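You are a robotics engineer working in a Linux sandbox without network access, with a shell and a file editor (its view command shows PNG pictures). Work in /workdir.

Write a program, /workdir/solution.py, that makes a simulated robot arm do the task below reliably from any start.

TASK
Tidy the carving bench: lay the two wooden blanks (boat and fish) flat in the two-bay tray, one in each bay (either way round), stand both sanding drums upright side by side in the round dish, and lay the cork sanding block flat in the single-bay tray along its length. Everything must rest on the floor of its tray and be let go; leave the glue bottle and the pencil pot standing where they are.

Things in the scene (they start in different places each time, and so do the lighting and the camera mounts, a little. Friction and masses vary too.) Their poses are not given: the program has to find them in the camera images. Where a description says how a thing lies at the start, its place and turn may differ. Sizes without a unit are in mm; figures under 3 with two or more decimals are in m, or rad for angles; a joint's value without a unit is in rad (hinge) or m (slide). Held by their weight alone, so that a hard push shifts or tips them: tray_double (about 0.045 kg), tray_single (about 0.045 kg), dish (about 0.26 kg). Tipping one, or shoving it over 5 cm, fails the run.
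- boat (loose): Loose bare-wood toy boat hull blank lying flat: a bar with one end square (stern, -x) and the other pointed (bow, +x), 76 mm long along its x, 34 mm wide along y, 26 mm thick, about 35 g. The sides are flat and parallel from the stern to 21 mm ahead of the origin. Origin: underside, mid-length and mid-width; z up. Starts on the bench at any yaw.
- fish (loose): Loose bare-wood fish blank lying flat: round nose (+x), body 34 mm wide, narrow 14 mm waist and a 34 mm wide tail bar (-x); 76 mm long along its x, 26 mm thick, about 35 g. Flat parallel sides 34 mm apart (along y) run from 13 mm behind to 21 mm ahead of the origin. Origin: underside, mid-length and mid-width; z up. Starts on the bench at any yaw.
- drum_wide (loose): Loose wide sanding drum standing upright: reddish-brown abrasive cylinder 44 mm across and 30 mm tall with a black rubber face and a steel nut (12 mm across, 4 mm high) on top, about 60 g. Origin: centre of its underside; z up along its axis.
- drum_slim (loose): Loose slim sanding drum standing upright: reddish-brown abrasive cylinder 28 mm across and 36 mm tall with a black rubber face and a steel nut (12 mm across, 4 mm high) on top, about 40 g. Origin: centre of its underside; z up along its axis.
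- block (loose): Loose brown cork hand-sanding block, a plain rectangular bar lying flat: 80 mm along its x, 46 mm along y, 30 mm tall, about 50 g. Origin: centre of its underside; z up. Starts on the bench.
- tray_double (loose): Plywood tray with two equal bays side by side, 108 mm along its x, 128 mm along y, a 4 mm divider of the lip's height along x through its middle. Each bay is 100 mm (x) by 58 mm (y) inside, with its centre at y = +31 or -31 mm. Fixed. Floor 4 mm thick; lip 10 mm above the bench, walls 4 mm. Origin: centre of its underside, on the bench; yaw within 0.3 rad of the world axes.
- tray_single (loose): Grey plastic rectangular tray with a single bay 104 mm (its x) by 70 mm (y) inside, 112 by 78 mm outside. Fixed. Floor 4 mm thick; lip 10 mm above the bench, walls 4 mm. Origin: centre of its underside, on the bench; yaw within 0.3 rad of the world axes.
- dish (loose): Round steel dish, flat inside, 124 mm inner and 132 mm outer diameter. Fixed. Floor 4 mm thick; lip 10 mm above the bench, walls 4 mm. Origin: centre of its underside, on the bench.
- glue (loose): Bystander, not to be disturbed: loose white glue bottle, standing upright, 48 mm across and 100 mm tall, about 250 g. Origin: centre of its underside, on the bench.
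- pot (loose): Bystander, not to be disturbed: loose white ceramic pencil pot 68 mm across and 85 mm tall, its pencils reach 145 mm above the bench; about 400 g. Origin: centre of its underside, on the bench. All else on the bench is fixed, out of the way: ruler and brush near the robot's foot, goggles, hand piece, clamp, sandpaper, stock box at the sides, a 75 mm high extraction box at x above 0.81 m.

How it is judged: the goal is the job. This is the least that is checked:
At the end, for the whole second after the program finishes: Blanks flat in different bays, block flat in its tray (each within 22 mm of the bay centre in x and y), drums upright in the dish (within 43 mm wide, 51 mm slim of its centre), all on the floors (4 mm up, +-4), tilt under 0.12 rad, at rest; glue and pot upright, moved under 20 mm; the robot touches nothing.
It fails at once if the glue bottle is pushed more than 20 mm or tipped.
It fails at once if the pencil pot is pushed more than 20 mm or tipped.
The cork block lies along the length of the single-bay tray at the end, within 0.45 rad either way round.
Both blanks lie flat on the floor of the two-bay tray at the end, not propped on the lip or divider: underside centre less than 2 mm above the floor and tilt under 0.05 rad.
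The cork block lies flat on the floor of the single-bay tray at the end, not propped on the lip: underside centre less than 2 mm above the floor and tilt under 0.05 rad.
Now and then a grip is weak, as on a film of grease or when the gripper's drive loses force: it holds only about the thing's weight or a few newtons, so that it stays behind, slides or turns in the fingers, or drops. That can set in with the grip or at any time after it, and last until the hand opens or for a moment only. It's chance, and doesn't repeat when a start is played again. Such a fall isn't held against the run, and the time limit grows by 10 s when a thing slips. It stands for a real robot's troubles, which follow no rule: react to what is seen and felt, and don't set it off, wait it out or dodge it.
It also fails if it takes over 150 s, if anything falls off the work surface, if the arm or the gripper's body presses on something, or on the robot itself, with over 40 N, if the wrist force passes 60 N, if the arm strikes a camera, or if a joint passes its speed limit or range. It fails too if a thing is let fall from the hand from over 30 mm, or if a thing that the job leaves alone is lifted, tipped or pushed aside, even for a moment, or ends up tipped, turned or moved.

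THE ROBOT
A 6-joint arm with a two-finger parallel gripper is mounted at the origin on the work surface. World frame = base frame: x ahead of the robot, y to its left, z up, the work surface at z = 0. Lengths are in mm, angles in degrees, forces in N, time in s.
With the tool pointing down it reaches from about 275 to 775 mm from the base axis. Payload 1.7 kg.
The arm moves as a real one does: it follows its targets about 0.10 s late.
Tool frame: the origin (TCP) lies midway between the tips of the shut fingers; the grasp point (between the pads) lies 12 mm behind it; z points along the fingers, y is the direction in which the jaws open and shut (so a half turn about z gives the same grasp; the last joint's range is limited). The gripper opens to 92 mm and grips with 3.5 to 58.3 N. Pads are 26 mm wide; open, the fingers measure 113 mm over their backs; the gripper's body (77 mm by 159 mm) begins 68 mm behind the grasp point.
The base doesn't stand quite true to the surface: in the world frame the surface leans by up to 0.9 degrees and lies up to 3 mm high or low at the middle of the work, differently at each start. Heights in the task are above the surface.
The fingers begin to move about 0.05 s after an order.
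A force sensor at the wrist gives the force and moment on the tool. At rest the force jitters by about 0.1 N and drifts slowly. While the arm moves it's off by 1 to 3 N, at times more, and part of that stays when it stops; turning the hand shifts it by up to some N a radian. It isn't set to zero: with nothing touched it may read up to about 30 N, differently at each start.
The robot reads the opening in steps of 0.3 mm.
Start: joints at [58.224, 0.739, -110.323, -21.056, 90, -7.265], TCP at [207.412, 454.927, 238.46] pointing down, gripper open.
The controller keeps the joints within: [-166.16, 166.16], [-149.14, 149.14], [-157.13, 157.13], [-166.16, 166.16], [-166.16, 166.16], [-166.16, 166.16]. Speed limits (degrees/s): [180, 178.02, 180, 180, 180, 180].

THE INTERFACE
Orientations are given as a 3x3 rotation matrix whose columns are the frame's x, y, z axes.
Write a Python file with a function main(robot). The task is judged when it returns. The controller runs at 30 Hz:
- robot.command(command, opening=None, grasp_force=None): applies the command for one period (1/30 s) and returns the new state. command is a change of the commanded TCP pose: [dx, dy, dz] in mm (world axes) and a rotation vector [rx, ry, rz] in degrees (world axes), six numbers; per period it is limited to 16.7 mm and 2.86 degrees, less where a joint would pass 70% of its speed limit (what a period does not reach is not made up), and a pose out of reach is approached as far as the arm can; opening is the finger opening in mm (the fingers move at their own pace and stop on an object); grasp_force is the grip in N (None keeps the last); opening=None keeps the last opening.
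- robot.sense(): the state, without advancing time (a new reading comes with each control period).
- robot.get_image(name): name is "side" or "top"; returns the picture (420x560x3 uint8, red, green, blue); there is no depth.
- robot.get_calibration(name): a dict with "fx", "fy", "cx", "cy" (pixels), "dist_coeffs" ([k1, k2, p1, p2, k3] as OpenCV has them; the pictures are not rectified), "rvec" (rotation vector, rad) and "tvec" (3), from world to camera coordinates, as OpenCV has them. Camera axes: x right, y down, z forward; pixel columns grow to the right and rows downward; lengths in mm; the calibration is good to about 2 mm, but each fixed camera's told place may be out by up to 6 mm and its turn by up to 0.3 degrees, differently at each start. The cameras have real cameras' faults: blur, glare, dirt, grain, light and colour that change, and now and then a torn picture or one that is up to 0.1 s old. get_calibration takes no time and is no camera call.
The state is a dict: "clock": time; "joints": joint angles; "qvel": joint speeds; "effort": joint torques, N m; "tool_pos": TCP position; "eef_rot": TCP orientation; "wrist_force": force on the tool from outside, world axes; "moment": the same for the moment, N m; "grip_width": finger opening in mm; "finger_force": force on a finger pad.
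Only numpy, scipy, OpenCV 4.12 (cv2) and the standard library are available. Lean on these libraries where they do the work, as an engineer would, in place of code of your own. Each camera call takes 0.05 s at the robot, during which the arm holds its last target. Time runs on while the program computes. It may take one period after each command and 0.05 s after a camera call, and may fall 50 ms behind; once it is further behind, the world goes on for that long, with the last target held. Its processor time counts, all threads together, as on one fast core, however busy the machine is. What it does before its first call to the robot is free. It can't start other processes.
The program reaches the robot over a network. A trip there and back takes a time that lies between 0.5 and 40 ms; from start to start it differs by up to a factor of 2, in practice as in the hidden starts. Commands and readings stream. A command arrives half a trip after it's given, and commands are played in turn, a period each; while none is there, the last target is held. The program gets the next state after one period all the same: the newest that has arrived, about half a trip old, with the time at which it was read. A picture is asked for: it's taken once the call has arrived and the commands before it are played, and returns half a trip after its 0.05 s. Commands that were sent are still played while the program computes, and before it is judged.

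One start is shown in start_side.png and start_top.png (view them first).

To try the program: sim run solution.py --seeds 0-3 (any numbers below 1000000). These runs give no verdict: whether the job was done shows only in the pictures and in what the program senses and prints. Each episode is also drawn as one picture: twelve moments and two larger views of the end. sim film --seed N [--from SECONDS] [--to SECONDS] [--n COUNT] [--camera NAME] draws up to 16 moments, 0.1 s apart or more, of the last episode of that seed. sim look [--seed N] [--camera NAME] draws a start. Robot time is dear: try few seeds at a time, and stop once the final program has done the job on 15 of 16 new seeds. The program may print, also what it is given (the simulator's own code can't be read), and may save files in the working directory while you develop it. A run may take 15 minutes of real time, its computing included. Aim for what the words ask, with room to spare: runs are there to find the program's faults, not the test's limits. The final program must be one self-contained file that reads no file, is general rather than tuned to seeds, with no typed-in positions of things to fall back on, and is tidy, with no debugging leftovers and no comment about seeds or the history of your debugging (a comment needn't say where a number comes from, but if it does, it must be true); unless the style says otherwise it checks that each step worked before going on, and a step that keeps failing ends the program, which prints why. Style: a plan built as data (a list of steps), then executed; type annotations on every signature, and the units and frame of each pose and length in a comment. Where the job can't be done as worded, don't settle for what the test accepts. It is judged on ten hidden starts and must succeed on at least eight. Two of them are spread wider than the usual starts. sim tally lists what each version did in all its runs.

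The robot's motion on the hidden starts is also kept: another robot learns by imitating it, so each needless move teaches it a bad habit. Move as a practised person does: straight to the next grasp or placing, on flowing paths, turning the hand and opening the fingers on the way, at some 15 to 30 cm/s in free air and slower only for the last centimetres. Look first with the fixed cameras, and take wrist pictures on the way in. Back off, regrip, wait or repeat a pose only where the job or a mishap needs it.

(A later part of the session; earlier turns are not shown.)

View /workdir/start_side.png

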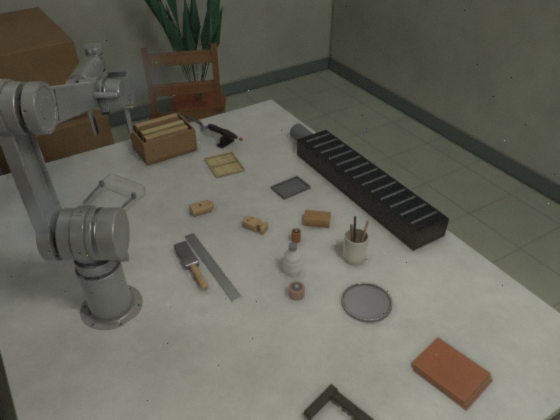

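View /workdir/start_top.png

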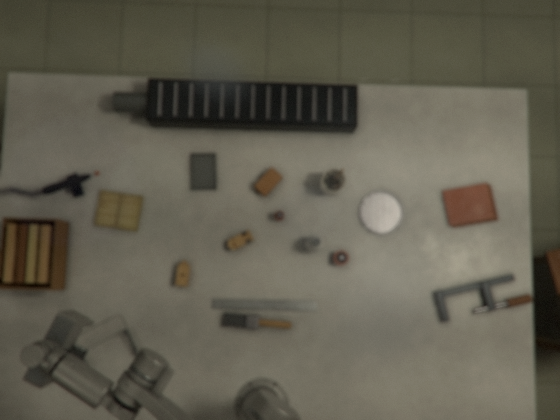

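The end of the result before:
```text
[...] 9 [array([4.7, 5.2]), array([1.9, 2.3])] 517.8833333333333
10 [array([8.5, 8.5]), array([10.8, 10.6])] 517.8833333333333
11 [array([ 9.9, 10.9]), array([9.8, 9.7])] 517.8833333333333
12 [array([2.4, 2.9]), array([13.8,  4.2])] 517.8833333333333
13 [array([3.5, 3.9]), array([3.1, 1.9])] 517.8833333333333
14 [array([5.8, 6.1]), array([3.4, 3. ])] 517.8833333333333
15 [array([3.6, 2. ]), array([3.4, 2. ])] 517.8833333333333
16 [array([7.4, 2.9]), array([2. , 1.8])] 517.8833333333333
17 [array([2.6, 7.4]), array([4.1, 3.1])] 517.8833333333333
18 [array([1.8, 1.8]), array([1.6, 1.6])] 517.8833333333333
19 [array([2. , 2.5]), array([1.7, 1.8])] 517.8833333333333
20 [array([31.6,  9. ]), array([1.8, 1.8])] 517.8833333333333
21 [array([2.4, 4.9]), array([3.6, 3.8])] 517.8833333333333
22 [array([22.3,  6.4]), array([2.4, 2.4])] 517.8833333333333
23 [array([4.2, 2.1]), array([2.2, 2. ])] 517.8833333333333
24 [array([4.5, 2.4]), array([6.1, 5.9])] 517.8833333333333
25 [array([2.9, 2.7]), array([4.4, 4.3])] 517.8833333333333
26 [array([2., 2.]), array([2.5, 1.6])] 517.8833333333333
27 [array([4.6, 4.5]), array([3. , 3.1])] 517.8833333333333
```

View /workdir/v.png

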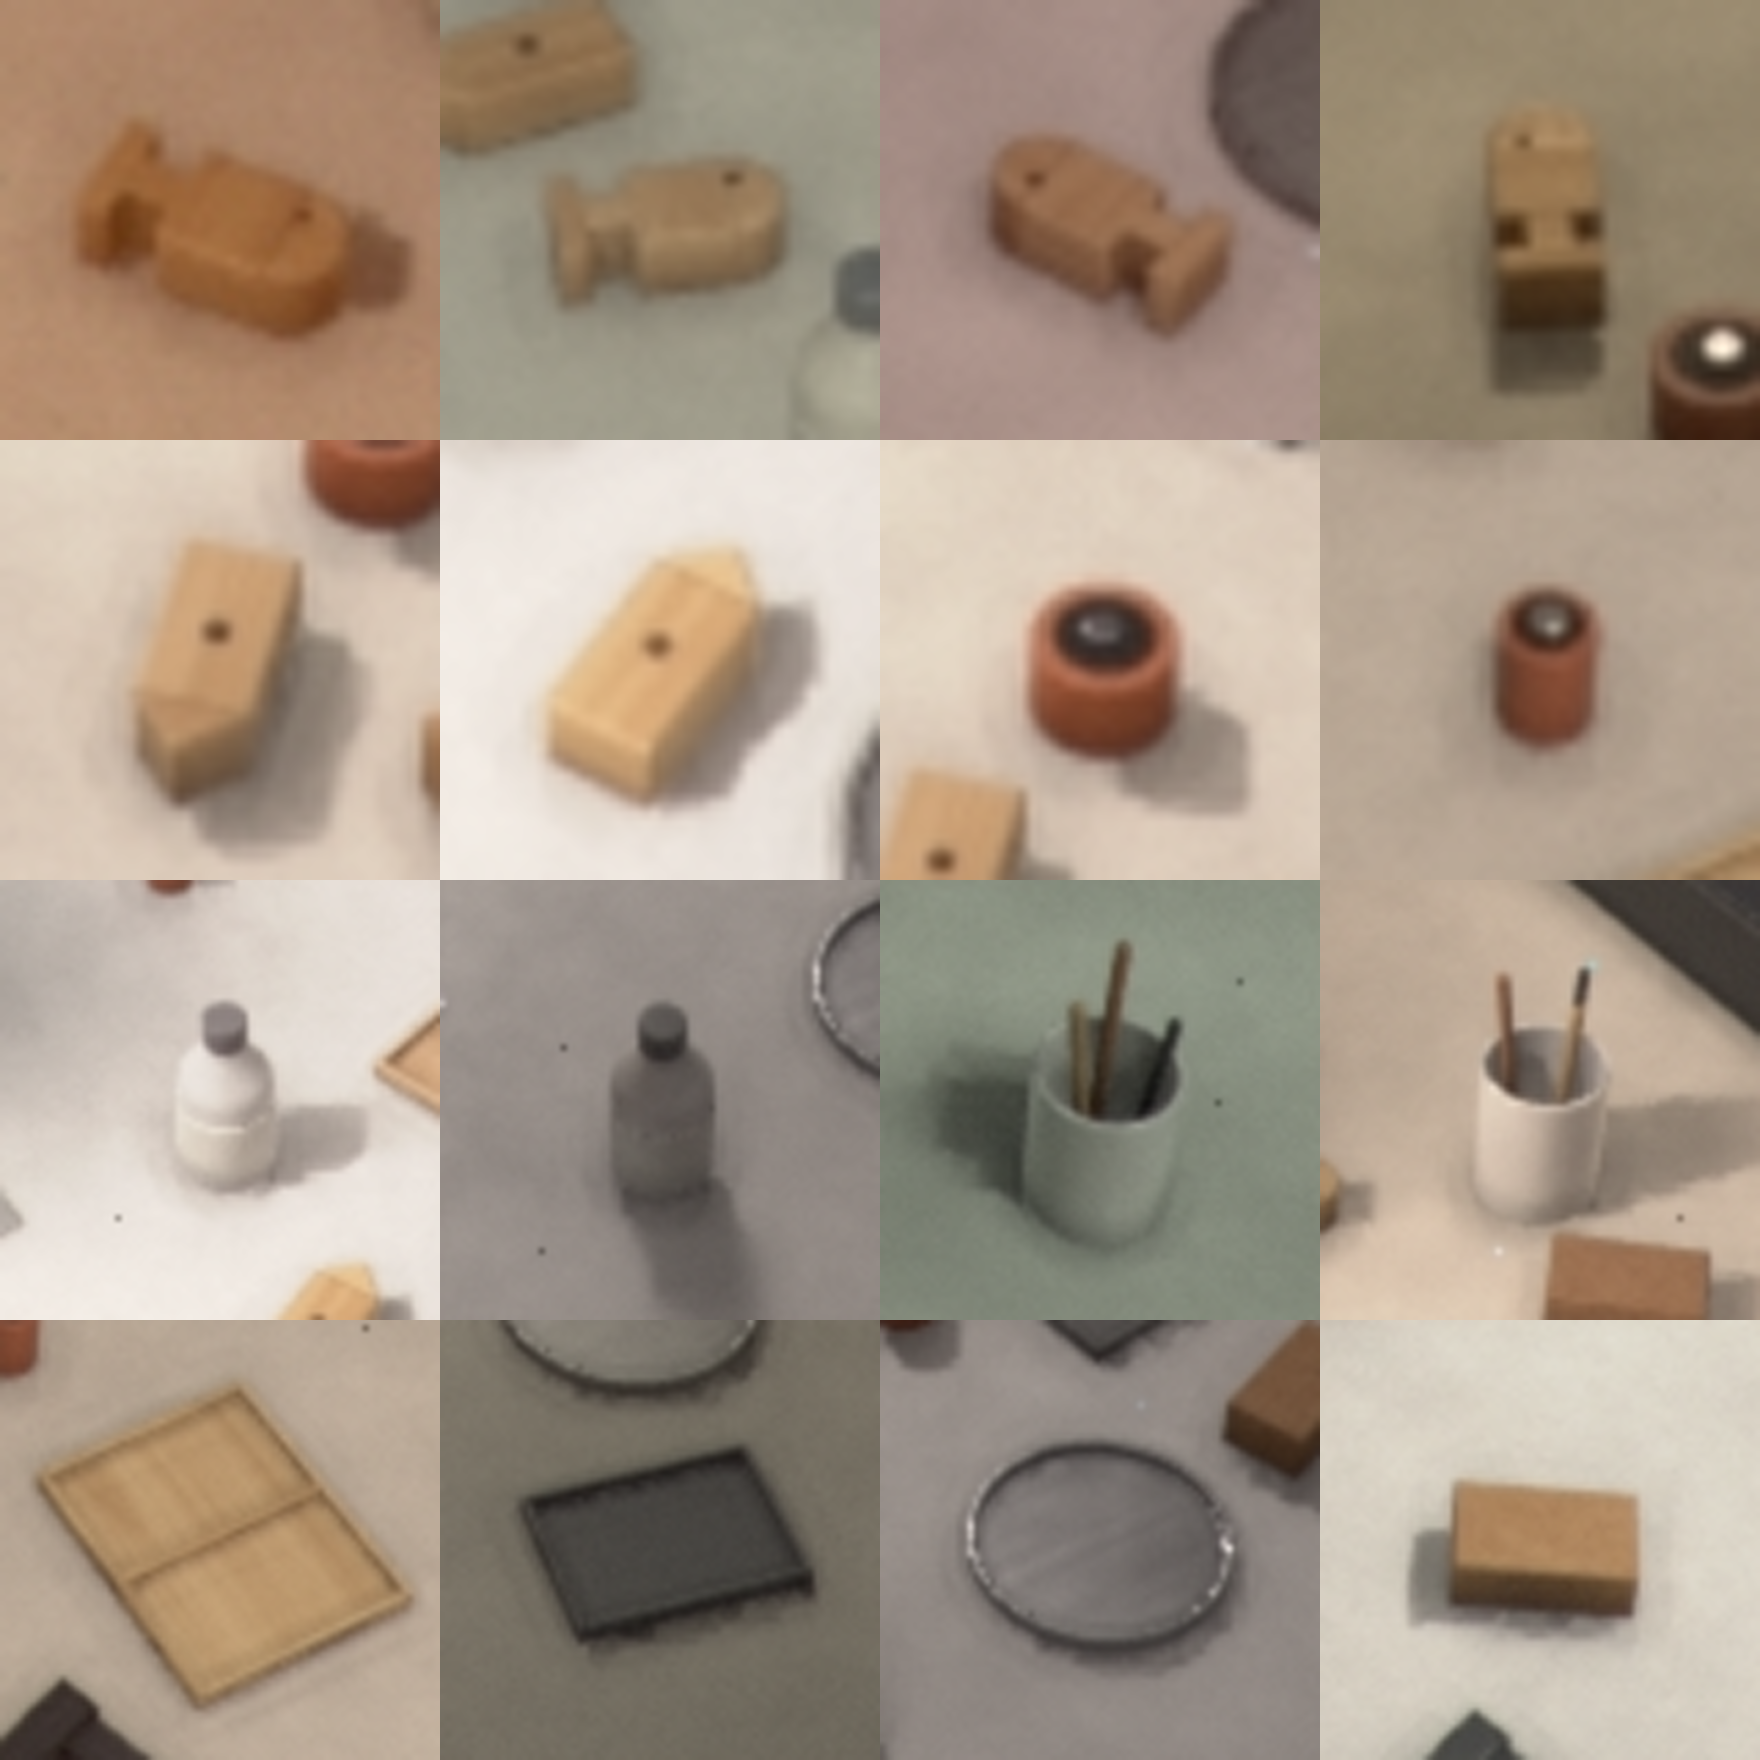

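```bash
cd /workdir; cat > p1.py <<'E'
"""Tidy the carving bench: blanks into the two-bay tray, drums into the dish, block into its tray.

Things are found by matching rendered models against the two fixed cameras. A plan (a list of
pick-and-place steps) is built from what is seen, then executed; each step is checked by feel and
by sight, and the rest is planned anew after a mishap.

Unless a comment says otherwise, lengths are in mm, angles in rad, forces in N and times in s, and
positions and rotations are in the world (robot base) frame.
"""
from __future__ import annotations

import itertools
from dataclasses import dataclass, field, replace
from typing import Any, Callable, Iterable, Sequence

import cv2
import numpy as np
from scipy.interpolate import BSpline
from scipy.ndimage import gaussian_filter1d
from scipy.optimize import least_squares, linear_sum_assignment
from scipy.spatial.transform import Rotation

cv2.setNumThreads(1)
Array = np.ndarray
UP = np.array([0.0, 0.0, 1.0])


class Failure(Exception):
    """The job cannot go on; the message says why."""


# ---------------------------------------------------------------------------------- geometry

@dataclass(frozen=True, eq=False)
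class Pose:
    """A frame within its parent frame (the world, unless stated where it is used)."""
    pos: Array  # origin, mm
    rot: Array  # 3x3, columns are the frame's axes

    def apply(self, points: Array) -> Array:
        """Points (mm) from this frame into the parent frame."""
        return np.asarray(points) @ self.rot.T + self.pos

    def __matmul__(self, other: Pose) -> Pose:
        return Pose(self.apply(other.pos), self.rot @ other.rot)

    def inverse(self) -> Pose:
        return Pose(-self.pos @ self.rot, self.rot.T)

    def shifted(self, offset: Array) -> Pose:
        """Moved by offset (mm, parent axes)."""
        return Pose(self.pos + offset, self.rot)


def turn(axis: int, angle: float) -> Array:
    """Rotation by angle (rad) about x (0), y (1) or z (2)."""
    return cv2.Rodrigues(np.eye(3)[axis] * angle)[0]


def wrap(angle: Any, period: float = 2 * np.pi) -> Any:
    """Angle (rad) brought within half a period of zero."""
    return (angle + period / 2) % period - period / 2


def heading(vector: Array) -> float:
    """Direction of a vector seen from above, rad from x."""
    return float(np.arctan2(vector[1], vector[0]))


def circle(radius: float, count: int = 20) -> Array:
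    """Anticlockwise outline about the origin, mm."""
    angles = np.linspace(0, 2 * np.pi, count, endpoint=False)
    return radius * np.column_stack([np.cos(angles), np.sin(angles)])


def rectangle(length: float, width: float) -> Array:
    """Anticlockwise outline about the origin, mm; length along x."""
    return np.array([[1, 1], [-1, 1], [-1, -1], [1, -1]]) * [length / 2, width / 2]


# ------------------------------------------------------------------------------------ models

@dataclass(frozen=True, eq=False)
class Solid:
    """An outline extruded along z, in mm in its thing's own frame."""
    outline: Array
    bottom: float
    top: float
    material: int = 0     # index into the model's colours
    taper: float = 1.0    # size of the top outline relative to the bottom one
    hollow: bool = False  # a cavity: its walls are of the material, its floor of the next one


@dataclass(frozen=True, eq=False)
class Model:
    size: tuple[float, float, float]  # extent along its own x, y, z, mm
    period: float                     # turn about z after which it looks alike, rad; 0 if round
    colours: tuple[tuple[float, float, float], ...]  # rough RGB relative to the bench's
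    solids: tuple[Solid, ...]         # from the bottom up


def grey(level: float) -> tuple[float, float, float]:
    return level, level, level


def drum(diameter: float, height: float) -> Model:
    """Sanding drum of the given size (mm) with its rubber face and nut."""
    return Model((diameter, diameter, height), 0, ((0.75, 0.42, 0.33), grey(0.3), grey(0.8)),
                 (Solid(circle(diameter / 2), 0, height),
                  Solid(circle(0.36 * diameter), height, height + 0.3, 1),
                  Solid(circle(6, 8), height, height + 4, 2)))


WOOD, DARK_WOOD = (0.98, 0.77, 0.55), (0.65, 0.5, 0.35)
BOAT_OUTLINE = np.array([[38, 0], [21, 17], [-38, 17], [-38, -17], [21, -17]], float)
FISH_FLANK = np.array([[37.4, 4.4], [33, 12], [25.4, 16.4], [21, 17], [-13, 17], [-13, 7],
                       [-28, 7], [-28, 17], [-38, 17]])
FISH_OUTLINE = np.vstack([FISH_FLANK, FISH_FLANK[::-1] * [1, -1]])
FLOOR, LIP = 4.0, 10.0  # heights of every tray's floor and lip above the bench, mm
BAY_Y = 31.0            # bay centres either side of the two-bay tray's origin, along its y, mm

MODELS = {
    "boat": Model((76, 34, 26), 2 * np.pi, (WOOD, DARK_WOOD),
                  (Solid(BOAT_OUTLINE, 0, 26), Solid(circle(3.5, 8) - [4, 0], 26, 26.2, 1))),
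    "fish": Model((76, 34, 26), 2 * np.pi, (WOOD,), (Solid(FISH_OUTLINE, 0, 26),)),
    "block": Model((80, 46, 30), np.pi, ((0.82, 0.58, 0.42),), (Solid(rectangle(80, 46), 0, 30),)),
    "drum_wide": drum(44, 30),
    "drum_slim": drum(28, 36),
    "tray_double": Model((108, 128, LIP), np.pi, ((1, 0.85, 0.6), DARK_WOOD, (1, 0.85, 0.6)),
                         (Solid(rectangle(108, 128), 0, LIP),
                          Solid(rectangle(100, 58) + [0, BAY_Y], FLOOR, LIP, 1, hollow=True),
                          Solid(rectangle(100, 58) - [0, BAY_Y], FLOOR, LIP, 1, hollow=True))),
    "tray_single": Model((112, 78, LIP), np.pi, (grey(0.55), grey(0.4), grey(0.58)),
                         (Solid(rectangle(112, 78), 0, LIP),
                          Solid(rectangle(104, 70), FLOOR, LIP, 1, hollow=True))),
    "dish": Model((132, 132, LIP), 0, (grey(0.6), grey(0.5), grey(0.7)),
                  (Solid(circle(66, 36), 0, LIP),
                   Solid(circle(62, 36), FLOOR, LIP, 1, hollow=True))),
    "glue": Model((48, 48, 100), 0, (grey(1.05), grey(0.55)),
                  (Solid(circle(24), 0, 62), Solid(circle(24), 62, 74, taper=0.8),
                   Solid(circle(19.2), 74, 84, taper=0.5), Solid(circle(11, 12), 86, 100, 1))),
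    "pot": Model((68, 68, 85), 0, (grey(1.1), (0.55, 0.5, 0.46), (0.42, 0.36, 0.32)),
                 (Solid(circle(34), 0, 85), Solid(circle(30), 6, 85, 1, hollow=True))),
}
BLANKS, DRUMS = ("boat", "fish"), ("drum_wide", "drum_slim")
PARTS = (*BLANKS, *DRUMS, "block")
TRAYS = ("tray_double", "tray_single", "dish")
BYSTANDERS = ("glue", "pot")
Scene = dict[str, Pose]  # each thing's own frame in the world


def centre(name: str, pose: Pose) -> Array:
    """Middle of a thing's volume, mm, world."""
    return pose.apply(UP * MODELS[name].size[2] / 2)


def half_height(name: str, rot: Array) -> float:
    """Height (mm) of a thing's middle over what it rests on when turned by rot."""
    size = np.array(MODELS[name].size)
    if MODELS[name].period:
        return float(np.abs(rot[2]) @ size / 2)
    return float(np.hypot(*rot[2, :2]) * size[0] + abs(rot[2, 2]) * size[2]) / 2


def posed(name: str, middle: Array, rot: Array) -> Pose:
    """Pose of a thing from the middle of its volume (mm, world) and its rotation."""
    return Pose(middle - rot[:, 2] * MODELS[name].size[2] / 2, rot)


def resting(name: str, spot: Array, rot: Array) -> Pose:
    """Pose of a thing turned by rot that rests with its middle over spot (mm, world)."""
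    return posed(name, spot + UP * half_height(name, rot), rot)


# --------------------------------------------------------------------- cameras and rendering

@dataclass(frozen=True, eq=False)
class Camera:
    pose: Pose  # camera frame in the world
    matrix: Array
    distortion: Array
    blur: float  # Gaussian sigma, pixels

    def project(self, points: Array) -> Array:
        """Pixels (column, row) of points (mm, world)."""
        local = (np.reshape(points, (-1, 3)) - self.pose.pos) @ self.pose.rot
        zero = np.zeros(3)
        return cv2.projectPoints(local, zero, zero, self.matrix, self.distortion)[0][:, 0]


def read_camera(robot: Any, name: str) -> Camera:
    told = robot.get_calibration(name)
    world = Pose(np.ravel(told["tvec"]), cv2.Rodrigues(np.asarray(told["rvec"], float))[0])
    matrix = np.array([[told["fx"], 0, told["cx"]], [0, told["fy"], told["cy"]], [0, 0, 1]])
    return Camera(world.inverse(), matrix, np.asarray(told["dist_coeffs"], float), BLUR[name])


BLUR = {"top": 1.5, "side": 0.65}  # pixels
Window = tuple[int, int, int, int]  # left, top, width, height, pixels
SUPERSAMPLE = 4
MATERIALS, SLOPE, SHADOW, LAYERS = slice(0, 3), 3, 6, 7  # the layers that render() returns


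def corners(name: str, pose: Pose) -> Array:
    """Corners of the box around a thing, mm, world."""
    unit = np.array(list(itertools.product((-0.5, 0.5), (-0.5, 0.5), (0, 1))))
    return pose.apply(unit * MODELS[name].size)


def render(name: str, pose: Pose, camera: Camera, window: Window, shadow: Array | None = None,
           project: Callable[[Array], Array] | None = None) -> Array:
    """Draw a thing as layers, of which its picture is a linear mix whatever the light.

    The layers are the cover of each material, the faces' slope, the x and y of their normals, and
    the cast shadow, which reaches shadow (x, y in mm) for each mm of height.
    """
    left, top, width, height = window
    labels = np.zeros((height * SUPERSAMPLE, width * SUPERSAMPLE), np.uint8)
    table = np.zeros((256, LAYERS), np.float32)
    next_label = itertools.count(2)
    table[1, SHADOW] = 1

    def pixels(points: Array) -> Array:
        fine = ((project or camera.project)(points) - [left, top] + 0.5) * SUPERSAMPLE - 0.5
        return np.rint(16 * fine).astype(np.int32)

    def paint(polygon: Array, material: int, normal: Array) -> None:
        label = next(next_label)
        table[label, material] = 1
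        table[label, SLOPE:SHADOW] = 1 - normal[2], normal[0], normal[1]
        cv2.fillPoly(labels, [polygon], label, shift=4)

    solids, axis = MODELS[name].solids, pose.rot[:, 2]
    rings = [pose.apply(np.stack([np.insert(s.outline, 2, s.bottom, axis=1),
                                  np.insert(s.outline * s.taper, 2, s.top, axis=1)]))
             for s in solids]
    if shadow is not None:
        points = np.vstack([ring.reshape(-1, 3) for ring in rings])
        cast = points + np.outer(points[:, 2] - points[:, 2].min(), [*shadow, -1])
        cv2.fillConvexPoly(labels, cv2.convexHull(pixels(cast)), 1, shift=4)
    facing = 1 if (camera.pose.pos - pose.pos) @ axis > 0 else -1
    for solid, ring in list(zip(solids, rings))[::facing]:
        low, high = pixels(ring.reshape(-1, 3)).reshape(2, -1, 2)
        if solid.hollow:
            paint(high, solid.material, axis)
            area, floor = cv2.intersectConvexConvex(low.astype("f4"), high.astype("f4"))
            if area > 0:
                paint(floor.astype(np.int32), solid.material + 1, axis)
            continue
        normals = np.cross(ring[0] - np.roll(ring[0], 1, axis=0), ring[1] - ring[0])
        normals /= np.linalg.norm(normals, axis=1, keepdims=True)
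        sight = camera.pose.pos - (ring[0] + np.roll(ring[0], 1, axis=0)) / 2
        order = np.argsort(-np.linalg.norm(sight, axis=1))
        for i in order[(normals * sight).sum(axis=1)[order] > 0]:
            paint(np.array([low[i - 1], low[i], high[i], high[i - 1]]), solid.material, normals[i])
        paint(high if facing > 0 else low, solid.material, facing * axis)
    return np.dstack([cv2.resize(cv2.LUT(labels, layer), (width, height),
                                 interpolation=cv2.INTER_AREA) for layer in table.T.copy()])


# ----------------------------------------------------------- coarse search over the bench

CELL = 4.0                              # side of a cell of the bench map, mm
MAP_ORIGIN = np.array([150.0, -640.0])  # world x, y of the map's first cell, mm
MAP_SHAPE = (320, 190)                  # cells along world y, x
MAP_XY = MAP_ORIGIN + CELL * np.indices(MAP_SHAPE)[::-1].transpose(1, 2, 0)  # mm, world


def features(relative: Array) -> Array:
    """Hue and edge-direction channels of a picture whose colours are relative to the bench's."""
    red, green, blue = cv2.split(np.log(np.maximum(relative, 0.05).astype(np.float32) + 0.1))
    light = (red + green + blue) / 3
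    dx, dy = (cv2.Sobel(light, cv2.CV_32F, *order, scale=1 / 8) for order in ((1, 0), (0, 1)))
    strength = np.hypot(dx, dy) + 1e-6
    gain = 0.4 / (strength * (strength + 0.05))
    return cv2.merge([red - blue, 1.5 * (red - 2 * green + blue),
                      gain * (dx * dx - dy * dy), gain * 2 * dx * dy])


class BenchMap:
    """One camera's picture laid out on a level plane, for template matching."""

    def __init__(self, camera: Camera, picture: Array, level: float) -> None:
        """level: world z of the plane, mm."""
        self.camera, self.level = camera, level
        pixels = camera.project(np.insert(MAP_XY, 2, level, axis=2)).reshape(*MAP_SHAPE, 2)
        flat = cv2.remap(cv2.GaussianBlur(picture, (0, 0), 0.6), pixels.astype(np.float32), None,
                         cv2.INTER_LINEAR, borderMode=cv2.BORDER_REPLICATE)
        bench = cv2.blur(cv2.medianBlur(flat.astype(np.uint8), 61).astype(np.float32), (15, 15))
        self.features = features(flat / (bench + 1))
        self.energy = np.square(self.features).sum(axis=2)

    def cells(self, points: Array) -> Array:
        """Where points (mm, world) appear on the map, as (column, row)."""
        eye = self.camera.pose.pos
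        rays = points - eye
        return ((eye + rays * (self.level - eye[2]) / rays[:, 2:])[:, :2] - MAP_ORIGIN) / CELL

    def match(self, name: str, rot: Array, bands: int) -> Array:
        """Likeness (up to 1) of a thing resting at each cell; each band has its own perspective."""
        half = int(np.linalg.norm(MODELS[name].size) / CELL * (0.9 if bands > 1 else 0.5)) + 6
        size, border = 2 * half + 1, (half, half, half, half, cv2.BORDER_CONSTANT)
        image, energy = (cv2.copyMakeBorder(a, *border) for a in (self.features, self.energy))
        colours = np.zeros((LAYERS, 3), np.float32)
        colours[:len(MODELS[name].colours)] = np.array(MODELS[name].colours) - 1
        colours[SLOPE] = -0.25 * np.array(MODELS[name].colours[0])
        scores = []
        for rows in np.array_split(np.arange(MAP_SHAPE[0]), bands):
            row, column = int(rows.mean()), MAP_SHAPE[1] // 2
            layers = render(name, resting(name, np.append(MAP_XY[row, column], 0), rot),
                            self.camera, (column - half, row - half, size, size), None, self.cells)
            look = features(cv2.GaussianBlur(1 + layers @ colours, (0, 0), 0.8 * self.camera.blur))
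            mask = cv2.dilate(layers[..., MATERIALS].sum(axis=2), np.ones((7, 7)))
            band, norm = slice(rows[0], rows[-1] + size), np.square(look).sum()
            found = cv2.matchTemplate(energy[band], mask, cv2.TM_CCORR)
            scores.append(cv2.matchTemplate(image[band], look, cv2.TM_CCORR)
                          / np.sqrt(norm * (found + 0.05 * norm)))
        return np.vstack(scores)


@dataclass(frozen=True, eq=False)
class Candidate:
    name: str
    spot: Array  # x, y under its middle, mm, world
    rot: Array
    score: float


def rotations(period: float, tilt: Array = np.eye(3)) -> list[Array]:
    """The tilt at every yaw that is worth a template of its own; period in rad."""
    return [turn(2, yaw) @ tilt for yaw in np.arange(0, max(period, 0.1) - 0.01, np.pi / 10)]


def search(name: str, maps: Sequence[BenchMap], rots: Sequence[Array], allowed: Array,
           count: int = 4) -> list[Candidate]:
    """The best few places for a thing among the allowed cells, by all maps together."""
    slack = cv2.getStructuringElement(cv2.MORPH_ELLIPSE, (7, 7))  # the cameras disagree a little
    scores = []
    for rot in rots:
        each = [bench_map.match(name, rot, 5 if name in BYSTANDERS else 1) for bench_map in maps]
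        scores.append(np.mean([0.8 * cv2.dilate(s, slack) + 0.2 * s for s in each], axis=0))
    scores = np.array(scores)
    best, found = scores.max(axis=0) * allowed, []
    for _ in range(count):
        _, score, _, (column, row) = cv2.minMaxLoc(best)
        rot = rots[scores[:, row, column].argmax()]
        found.append(Candidate(name, MAP_XY[row, column], rot, score))
        cv2.circle(best, (column, row), int(45 / CELL), 0, -1)
    return found


def within_reach(near: float, far: float) -> Array:
    """Cells between two distances (mm) from the base axis, short of the extraction box."""
    distance = np.linalg.norm(MAP_XY, axis=2)
    return (distance > near) & (distance < far) & (MAP_XY[..., 0] < 790)


def detect(cameras: dict[str, Camera], pictures: dict[str, Array]) -> list[Candidate]:
    """Roughly place every thing, no two at one spot."""
    low, tall = ([BenchMap(cameras[c], pictures[c], level) for c in cameras] for level in (12, 60))
    candidates = [found for name, model in MODELS.items()
                  for found in search(name, tall if name in BYSTANDERS else low,
                                      rotations(min(model.period, np.pi)), within_reach(340, 800))]
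    spots: list[Array] = []
    table: dict[tuple[int, int], Candidate] = {}
    for found in sorted(candidates, key=lambda c: -c.score):
        same = [i for i, spot in enumerate(spots) if np.linalg.norm(spot - found.spot) < 45]
        table.setdefault((list(MODELS).index(found.name), same[0] if same else len(spots)), found)
        if not same:
            spots.append(found.spot)
    gain = np.full((len(MODELS), len(spots) + len(MODELS)), -10.0)
    for key, found in table.items():
        gain[key] = found.score
    return [table[key] for key in zip(*linear_sum_assignment(gain, maximize=True)) if key in table], candidates
E
cat > t1.py <<'E'
from p1 import *
import pickle,time,sys
class Rb:
    def __init__(s,d): s.d=d
    def get_calibration(s,n): return s.d['cal'][n]
R=[]
for s in range(28):
    d=pickle.load(open('data/s%d.pkl'%s,'rb'))
    cams={n:read_camera(Rb(d),n) for n in BLUR}; pics={n:np.median(d[n][:3],0).astype('f4') for n in BLUR}
    t=time.process_time(); res,c=detect(cams,pics); t=time.process_time()-t
    out=[]
    for r in res:
        alt=[k.score for k in c if k.name==r.name and k is not r]
        free=[k.score for k in c if k.name==r.name and all(np.linalg.norm(k.spot-q.spot)>45 for q in res)]
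        out.append('%s %.2f/%.2f/%.2f'%(r.name[-4:],r.score,max(alt),max(free+[0])))
    print(s,'%.1f'%t,' '.join(out).replace('0.','.'))
    im=cv2.resize(pics['side'].astype('u1'),None,fx=1.5,fy=1.5)
    for r in res:
        p=(cams['side'].project(np.append(r.spot,0))[0]*1.5).astype(int)
        cv2.circle(im,p,2,(0,0,255),-1);cv2.putText(im,r.name[-4:],p+[5,15],0,.5,(0,0,255),1)
    R.append(im[195:600,210:690])
cv2.imwrite('v.png',np.vstack([np.hstack(R[i:i+4]) for i in range(0,16,4)])[...,::-1])
cv2.imwrite('v2.png',np.vstack([np.hstack(R[i:i+4]) for i in range(16,28,4)])[...,::-1])
E
OPENBLAS_NUM_THREADS=1 python3 t1.py
```

View /workdir/v.png

```text
0 2.8 boat .69/.79/.69 fish .72/.78/.66 lock .85/.67/.67 wide .72/.57/.54 slim .76/.63/.51 uble .84/.65/.00 ngle .79/.40/.40 dish .68/.36/.31 glue .38/.38/.00 pot .60/.41/.34
1 2.7 boat .78/.79/.73 fish .77/.78/.71 lock .81/.72/.72 wide .81/.58/.53 slim .73/.72/.48 uble .84/.63/.00 ngle .68/.47/.39 dish .76/.33/.33 glue .47/.36/.28 pot .52/.42/.00
2 2.8 boat .80/.80/.71 fish .72/.79/.71 lock .85/.69/.64 wide .81/.52/.00 slim .47/.75/.46 uble .77/.62/.00 ngle .73/.41/.36 dish .79/.38/.31 glue .44/.36/.29 pot .62/.45/.36
3 2.7 boat .77/.79/.73 fish .74/.78/.72 lock .88/.69/.67 wide .77/.53/.53 slim .73/.68/.48 uble .78/.64/.60 ngle .64/.37/.33 dish .66/.39/.30 glue .37/.35/.35 pot .62/.41/.37
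4 2.6 boat .77/.83/.71 fish .81/.80/.69 lock .87/.72/.72 wide .77/.57/.53 slim .78/.74/.50 uble .86/.67/.00 ngle .70/.46/.46 dish .70/.35/.28 glue .34/.29/.00 pot .48/.43/.00
5 2.4 boat .77/.81/.68 fish .73/.80/.68 lock .84/.70/.70 wide .83/.54/.54 slim .70/.73/.49 uble .68/.60/.51 ngle .76/.43/.39 dish .70/.39/.30 glue .36/.31/.00 pot .50/.42/.00
6 2.3 boat .79/.85/.73 fish .71/.83/.70 lock .86/.72/.68 wide .78/.60/.54 slim .80/.69/.49 uble .89/.65/.00 ngle .74/.33/.32 dish .64/.39/.26 glue .31/.37/.25 pot .48/.35/.00
7 2.0 boat .86/.81/.72 fish .80/.82/.72 lock .83/.77/.66 wide .79/.51/.50 slim .70/.70/.44 uble .59/.56/.56 ngle .78/.47/.47 dish .70/.36/.33 glue .49/.37/.00 pot .55/.41/.32
8 2.0 boat .81/.80/.70 fish .72/.78/.67 lock .84/.74/.65 wide .78/.57/.49 slim .72/.69/.45 uble .82/.63/.00 ngle .67/.36/.36 dish .65/.33/.33 glue .38/.33/.30 pot .60/.39/.00
9 2.2 boat .74/.77/.66 fish .68/.75/.65 lock .82/.68/.68 wide .80/.54/.54 slim .70/.68/.50 uble .84/.63/.00 ngle .75/.38/.38 dish .68/.39/.28 glue .34/.41/.00 pot .51/.42/.00
10 2.1 boat .82/.80/.68 fish .78/.78/.69 lock .81/.69/.69 wide .74/.55/.55 slim .78/.67/.49 uble .84/.62/.00 ngle .77/.39/.39 dish .66/.36/.29 glue .31/.38/.27 pot .49/.35/.00
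11 2.2 boat .78/.77/.67 fish .73/.76/.00 lock .85/.68/.65 wide .77/.55/.55 slim .68/.70/.52 uble .86/.62/.00 ngle .66/.37/.37 dish .66/.36/.36 glue .42/.39/.00 pot .50/.44/.33
12 2.1 boat .83/.78/.69 fish .75/.78/.68 lock .85/.75/.69 wide .81/.55/.55 slim .67/.72/.48 uble .88/.68/.00 ngle .74/.40/.34 dish .70/.39/.28 glue .31/.33/.00 pot .55/.50/.00
13 2.4 boat .82/.78/.00 fish .73/.78/.00 lock .82/.70/.68 wide .79/.54/.53 slim .69/.69/.49 uble .64/.55/.00 ngle .61/.47/.38 dish .69/.32/.27 glue .49/.31/.00 pot .57/.46/.00
14 2.4 boat .79/.81/.00 fish .74/.79/.00 lock .81/.70/.66 wide .83/.56/.53 slim .75/.73/.48 uble .84/.64/.00 ngle .76/.40/.38 dish .73/.35/.33 glue .30/.38/.00 pot .55/.47/.00
15 2.3 boat .78/.77/.71 fish .78/.74/.70 lock .70/.73/.69 wide .77/.60/.54 slim .77/.63/.48 uble .90/.68/.00 ngle .79/.42/.37 dish .72/.36/.28 glue .44/.36/.30 pot .62/.44/.00
16 2.6 boat .83/.81/.72 fish .83/.80/.69 lock .86/.73/.66 wide .84/.56/.53 slim .69/.75/.51 uble .88/.65/.00 ngle .83/.37/.37 dish .70/.37/.33 glue .41/.32/.00 pot .53/.44/.36
17 2.0 boat .77/.82/.74 fish .77/.80/.73 lock .89/.70/.70 wide .81/.52/.52 slim .64/.75/.48 uble .90/.68/.00 ngle .67/.40/.40 dish .74/.37/.00 glue .46/.36/.30 pot .58/.45/.33
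18 2.5 boat .80/.77/.70 fish .75/.76/.68 lock .82/.67/.67 wide .82/.58/.56 slim .73/.75/.50 uble .82/.60/.00 ngle .72/.40/.40 dish .70/.38/.30 glue .28/.36/.00 pot .44/.38/.00
19 2.8 boat .75/.81/.71 fish .81/.79/.71 lock .83/.70/.69 wide .79/.62/.51 slim .74/.69/.45 uble .88/.66/.00 ngle .77/.40/.40 dish .72/.35/.31 glue .31/.33/.00 pot .53/.46/.00
20 2.7 boat .80/.73/.69 fish .74/.76/.67 lock .82/.73/.64 wide .76/.61/.54 slim .74/.66/.51 uble .82/.62/.00 ngle .70/.42/.42 dish .60/.35/.32 glue .32/.37/.00 pot .47/.41/.00
21 3.0 boat .83/.78/.68 fish .71/.80/.67 lock .85/.72/.68 wide .78/.52/.52 slim .64/.68/.00 uble .81/.57/.57 ngle .72/.37/.34 dish .71/.36/.28 glue .53/.31/.00 pot .51/.42/.00
22 2.4 boat .75/.79/.71 fish .72/.78/.71 lock .84/.67/.67 wide .59/.53/.53 slim .66/.57/.47 uble .81/.58/.00 ngle .81/.38/.34 dish .66/.33/.00 glue .53/.36/.00 pot .61/.34/.32
23 2.7 boat .81/.77/.71 fish .74/.77/.70 lock .75/.71/.70 wide .80/.61/.52 slim .73/.72/.48 uble .85/.65/.00 ngle .62/.35/.35 dish .58/.33/.28 glue .40/.28/.00 pot .58/.46/.37
24 2.4 boat .79/.80/.71 fish .74/.79/.70 lock .84/.69/.69 wide .69/.53/.50 slim .67/.58/.45 uble .88/.68/.00 ngle .76/.40/.39 dish .75/.39/.29 glue .48/.35/.31 pot .57/.45/.43
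25 2.2 boat .75/.78/.68 fish .69/.76/.67 lock .83/.69/.68 wide .80/.54/.53 slim .73/.75/.48 uble .76/.57/.54 ngle .78/.40/.37 dish .70/.37/.29 glue .25/.33/.00 pot .50/.41/.00
26 2.4 boat .82/.80/.72 fish .82/.79/.71 lock .88/.74/.00 wide .81/.63/.54 slim .82/.74/.51 uble .85/.62/.00 ngle .65/.44/.38 dish .80/.38/.33 glue .36/.42/.00 pot .47/.41/.34
27 2.5 boat .78/.80/.71 fish .76/.79/.71 lock .84/.71/.69 wide .81/.54/.49 slim .73/.73/.00 uble .86/.66/.00 ngle .72/.40/.39 dish .69/.35/.29 glue .45/.34/.31 pot .62/.43/.00
```

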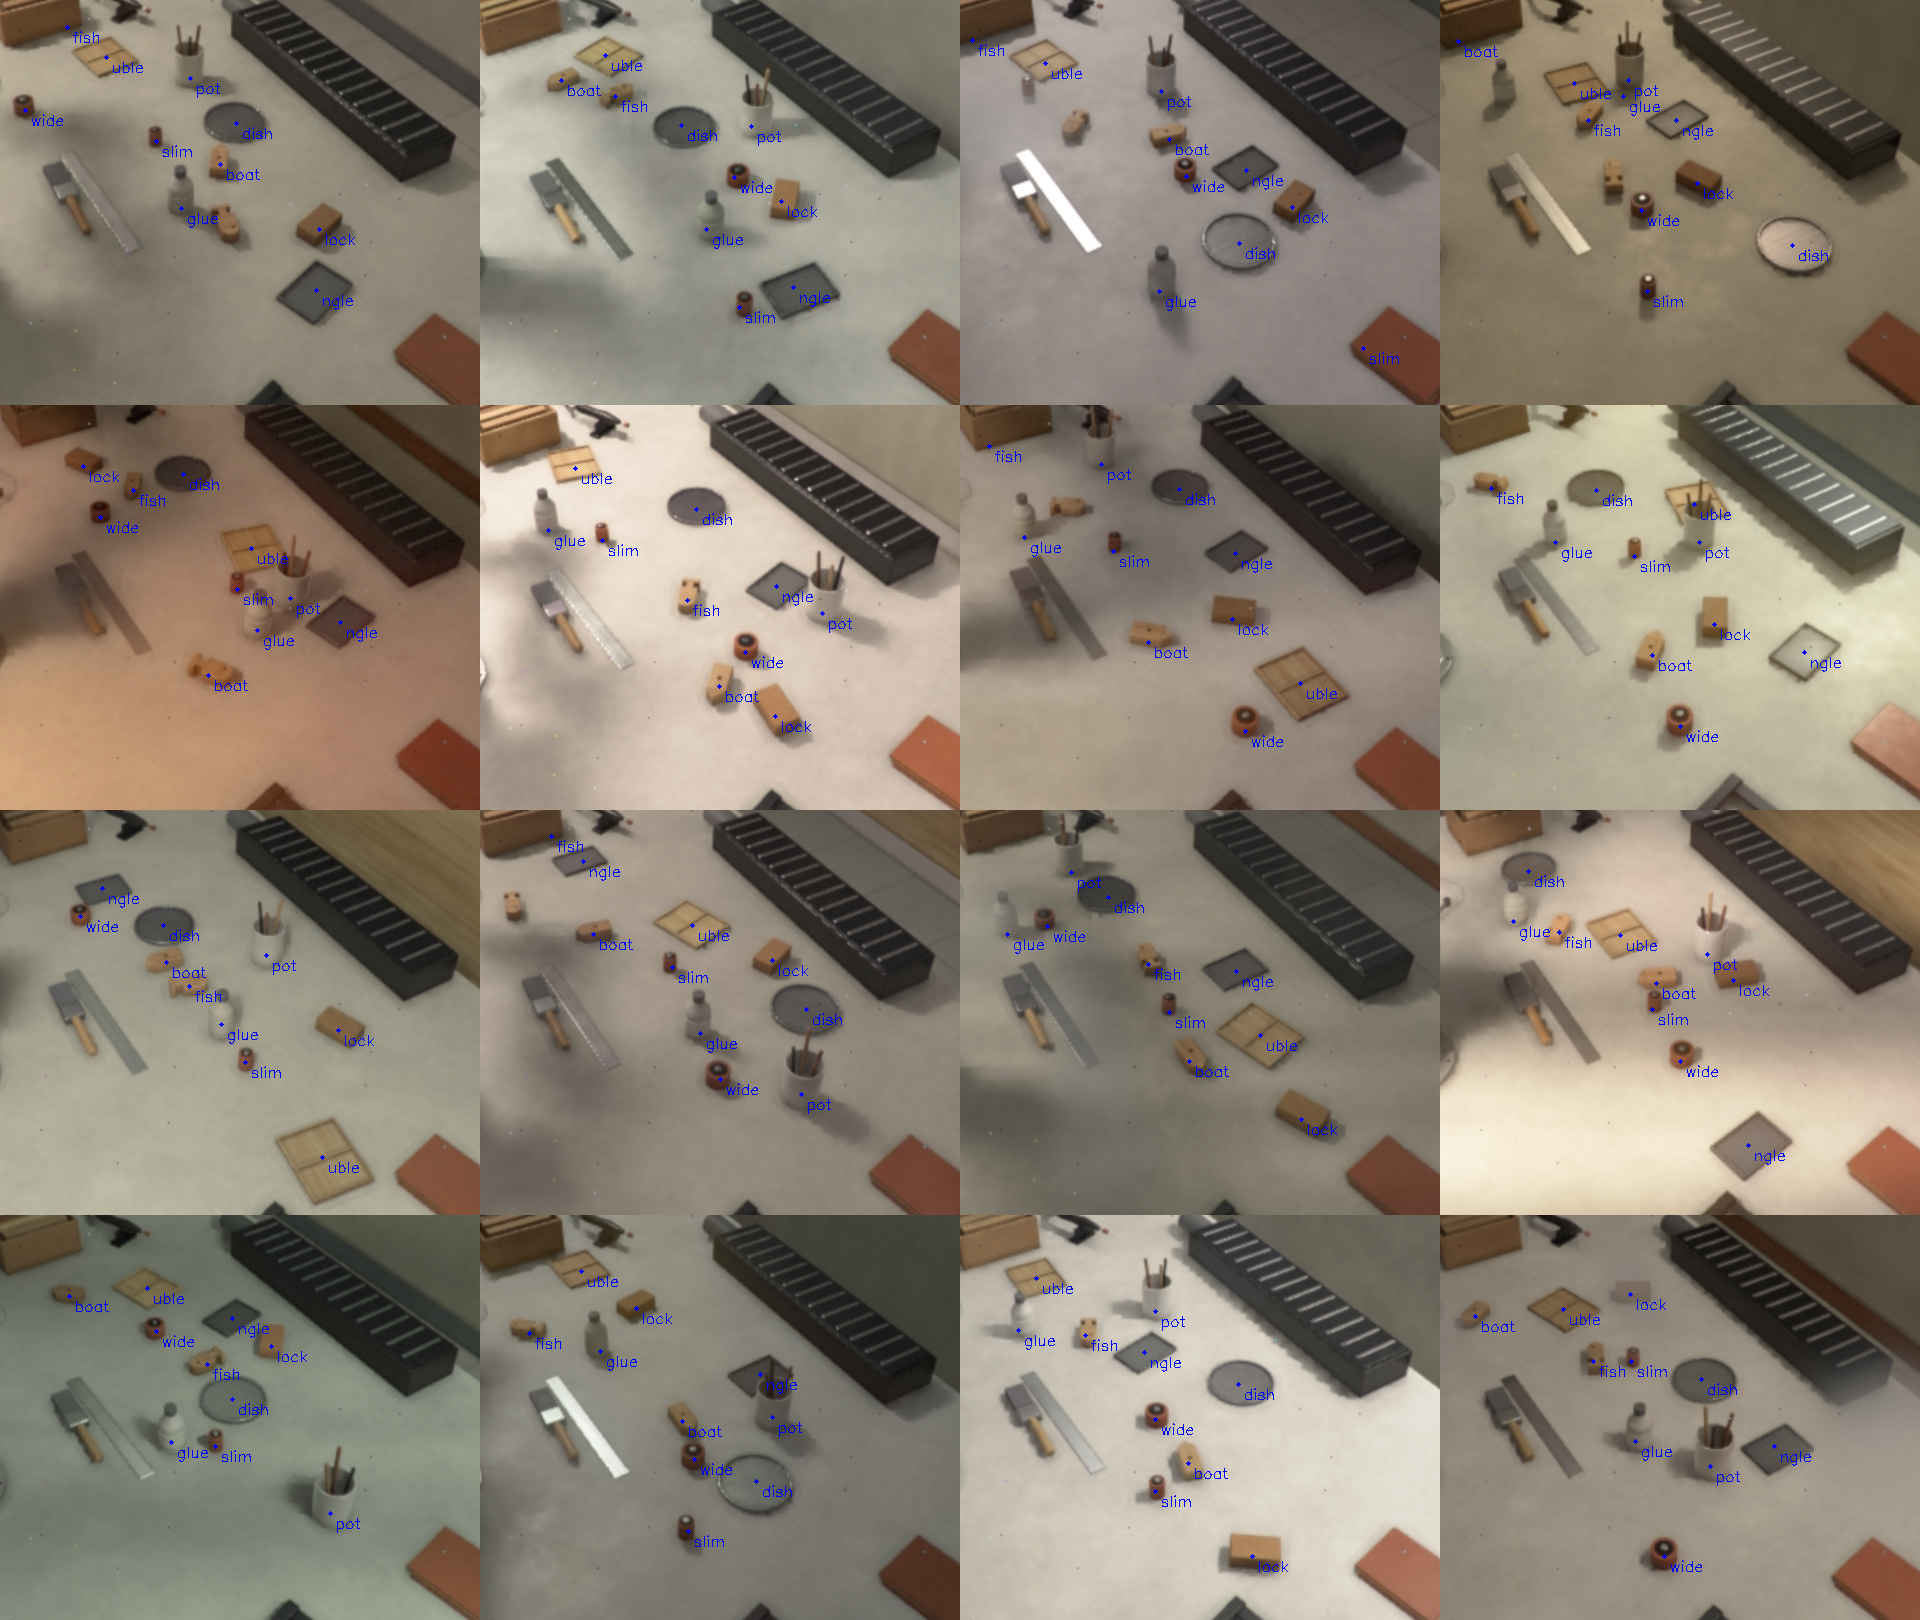

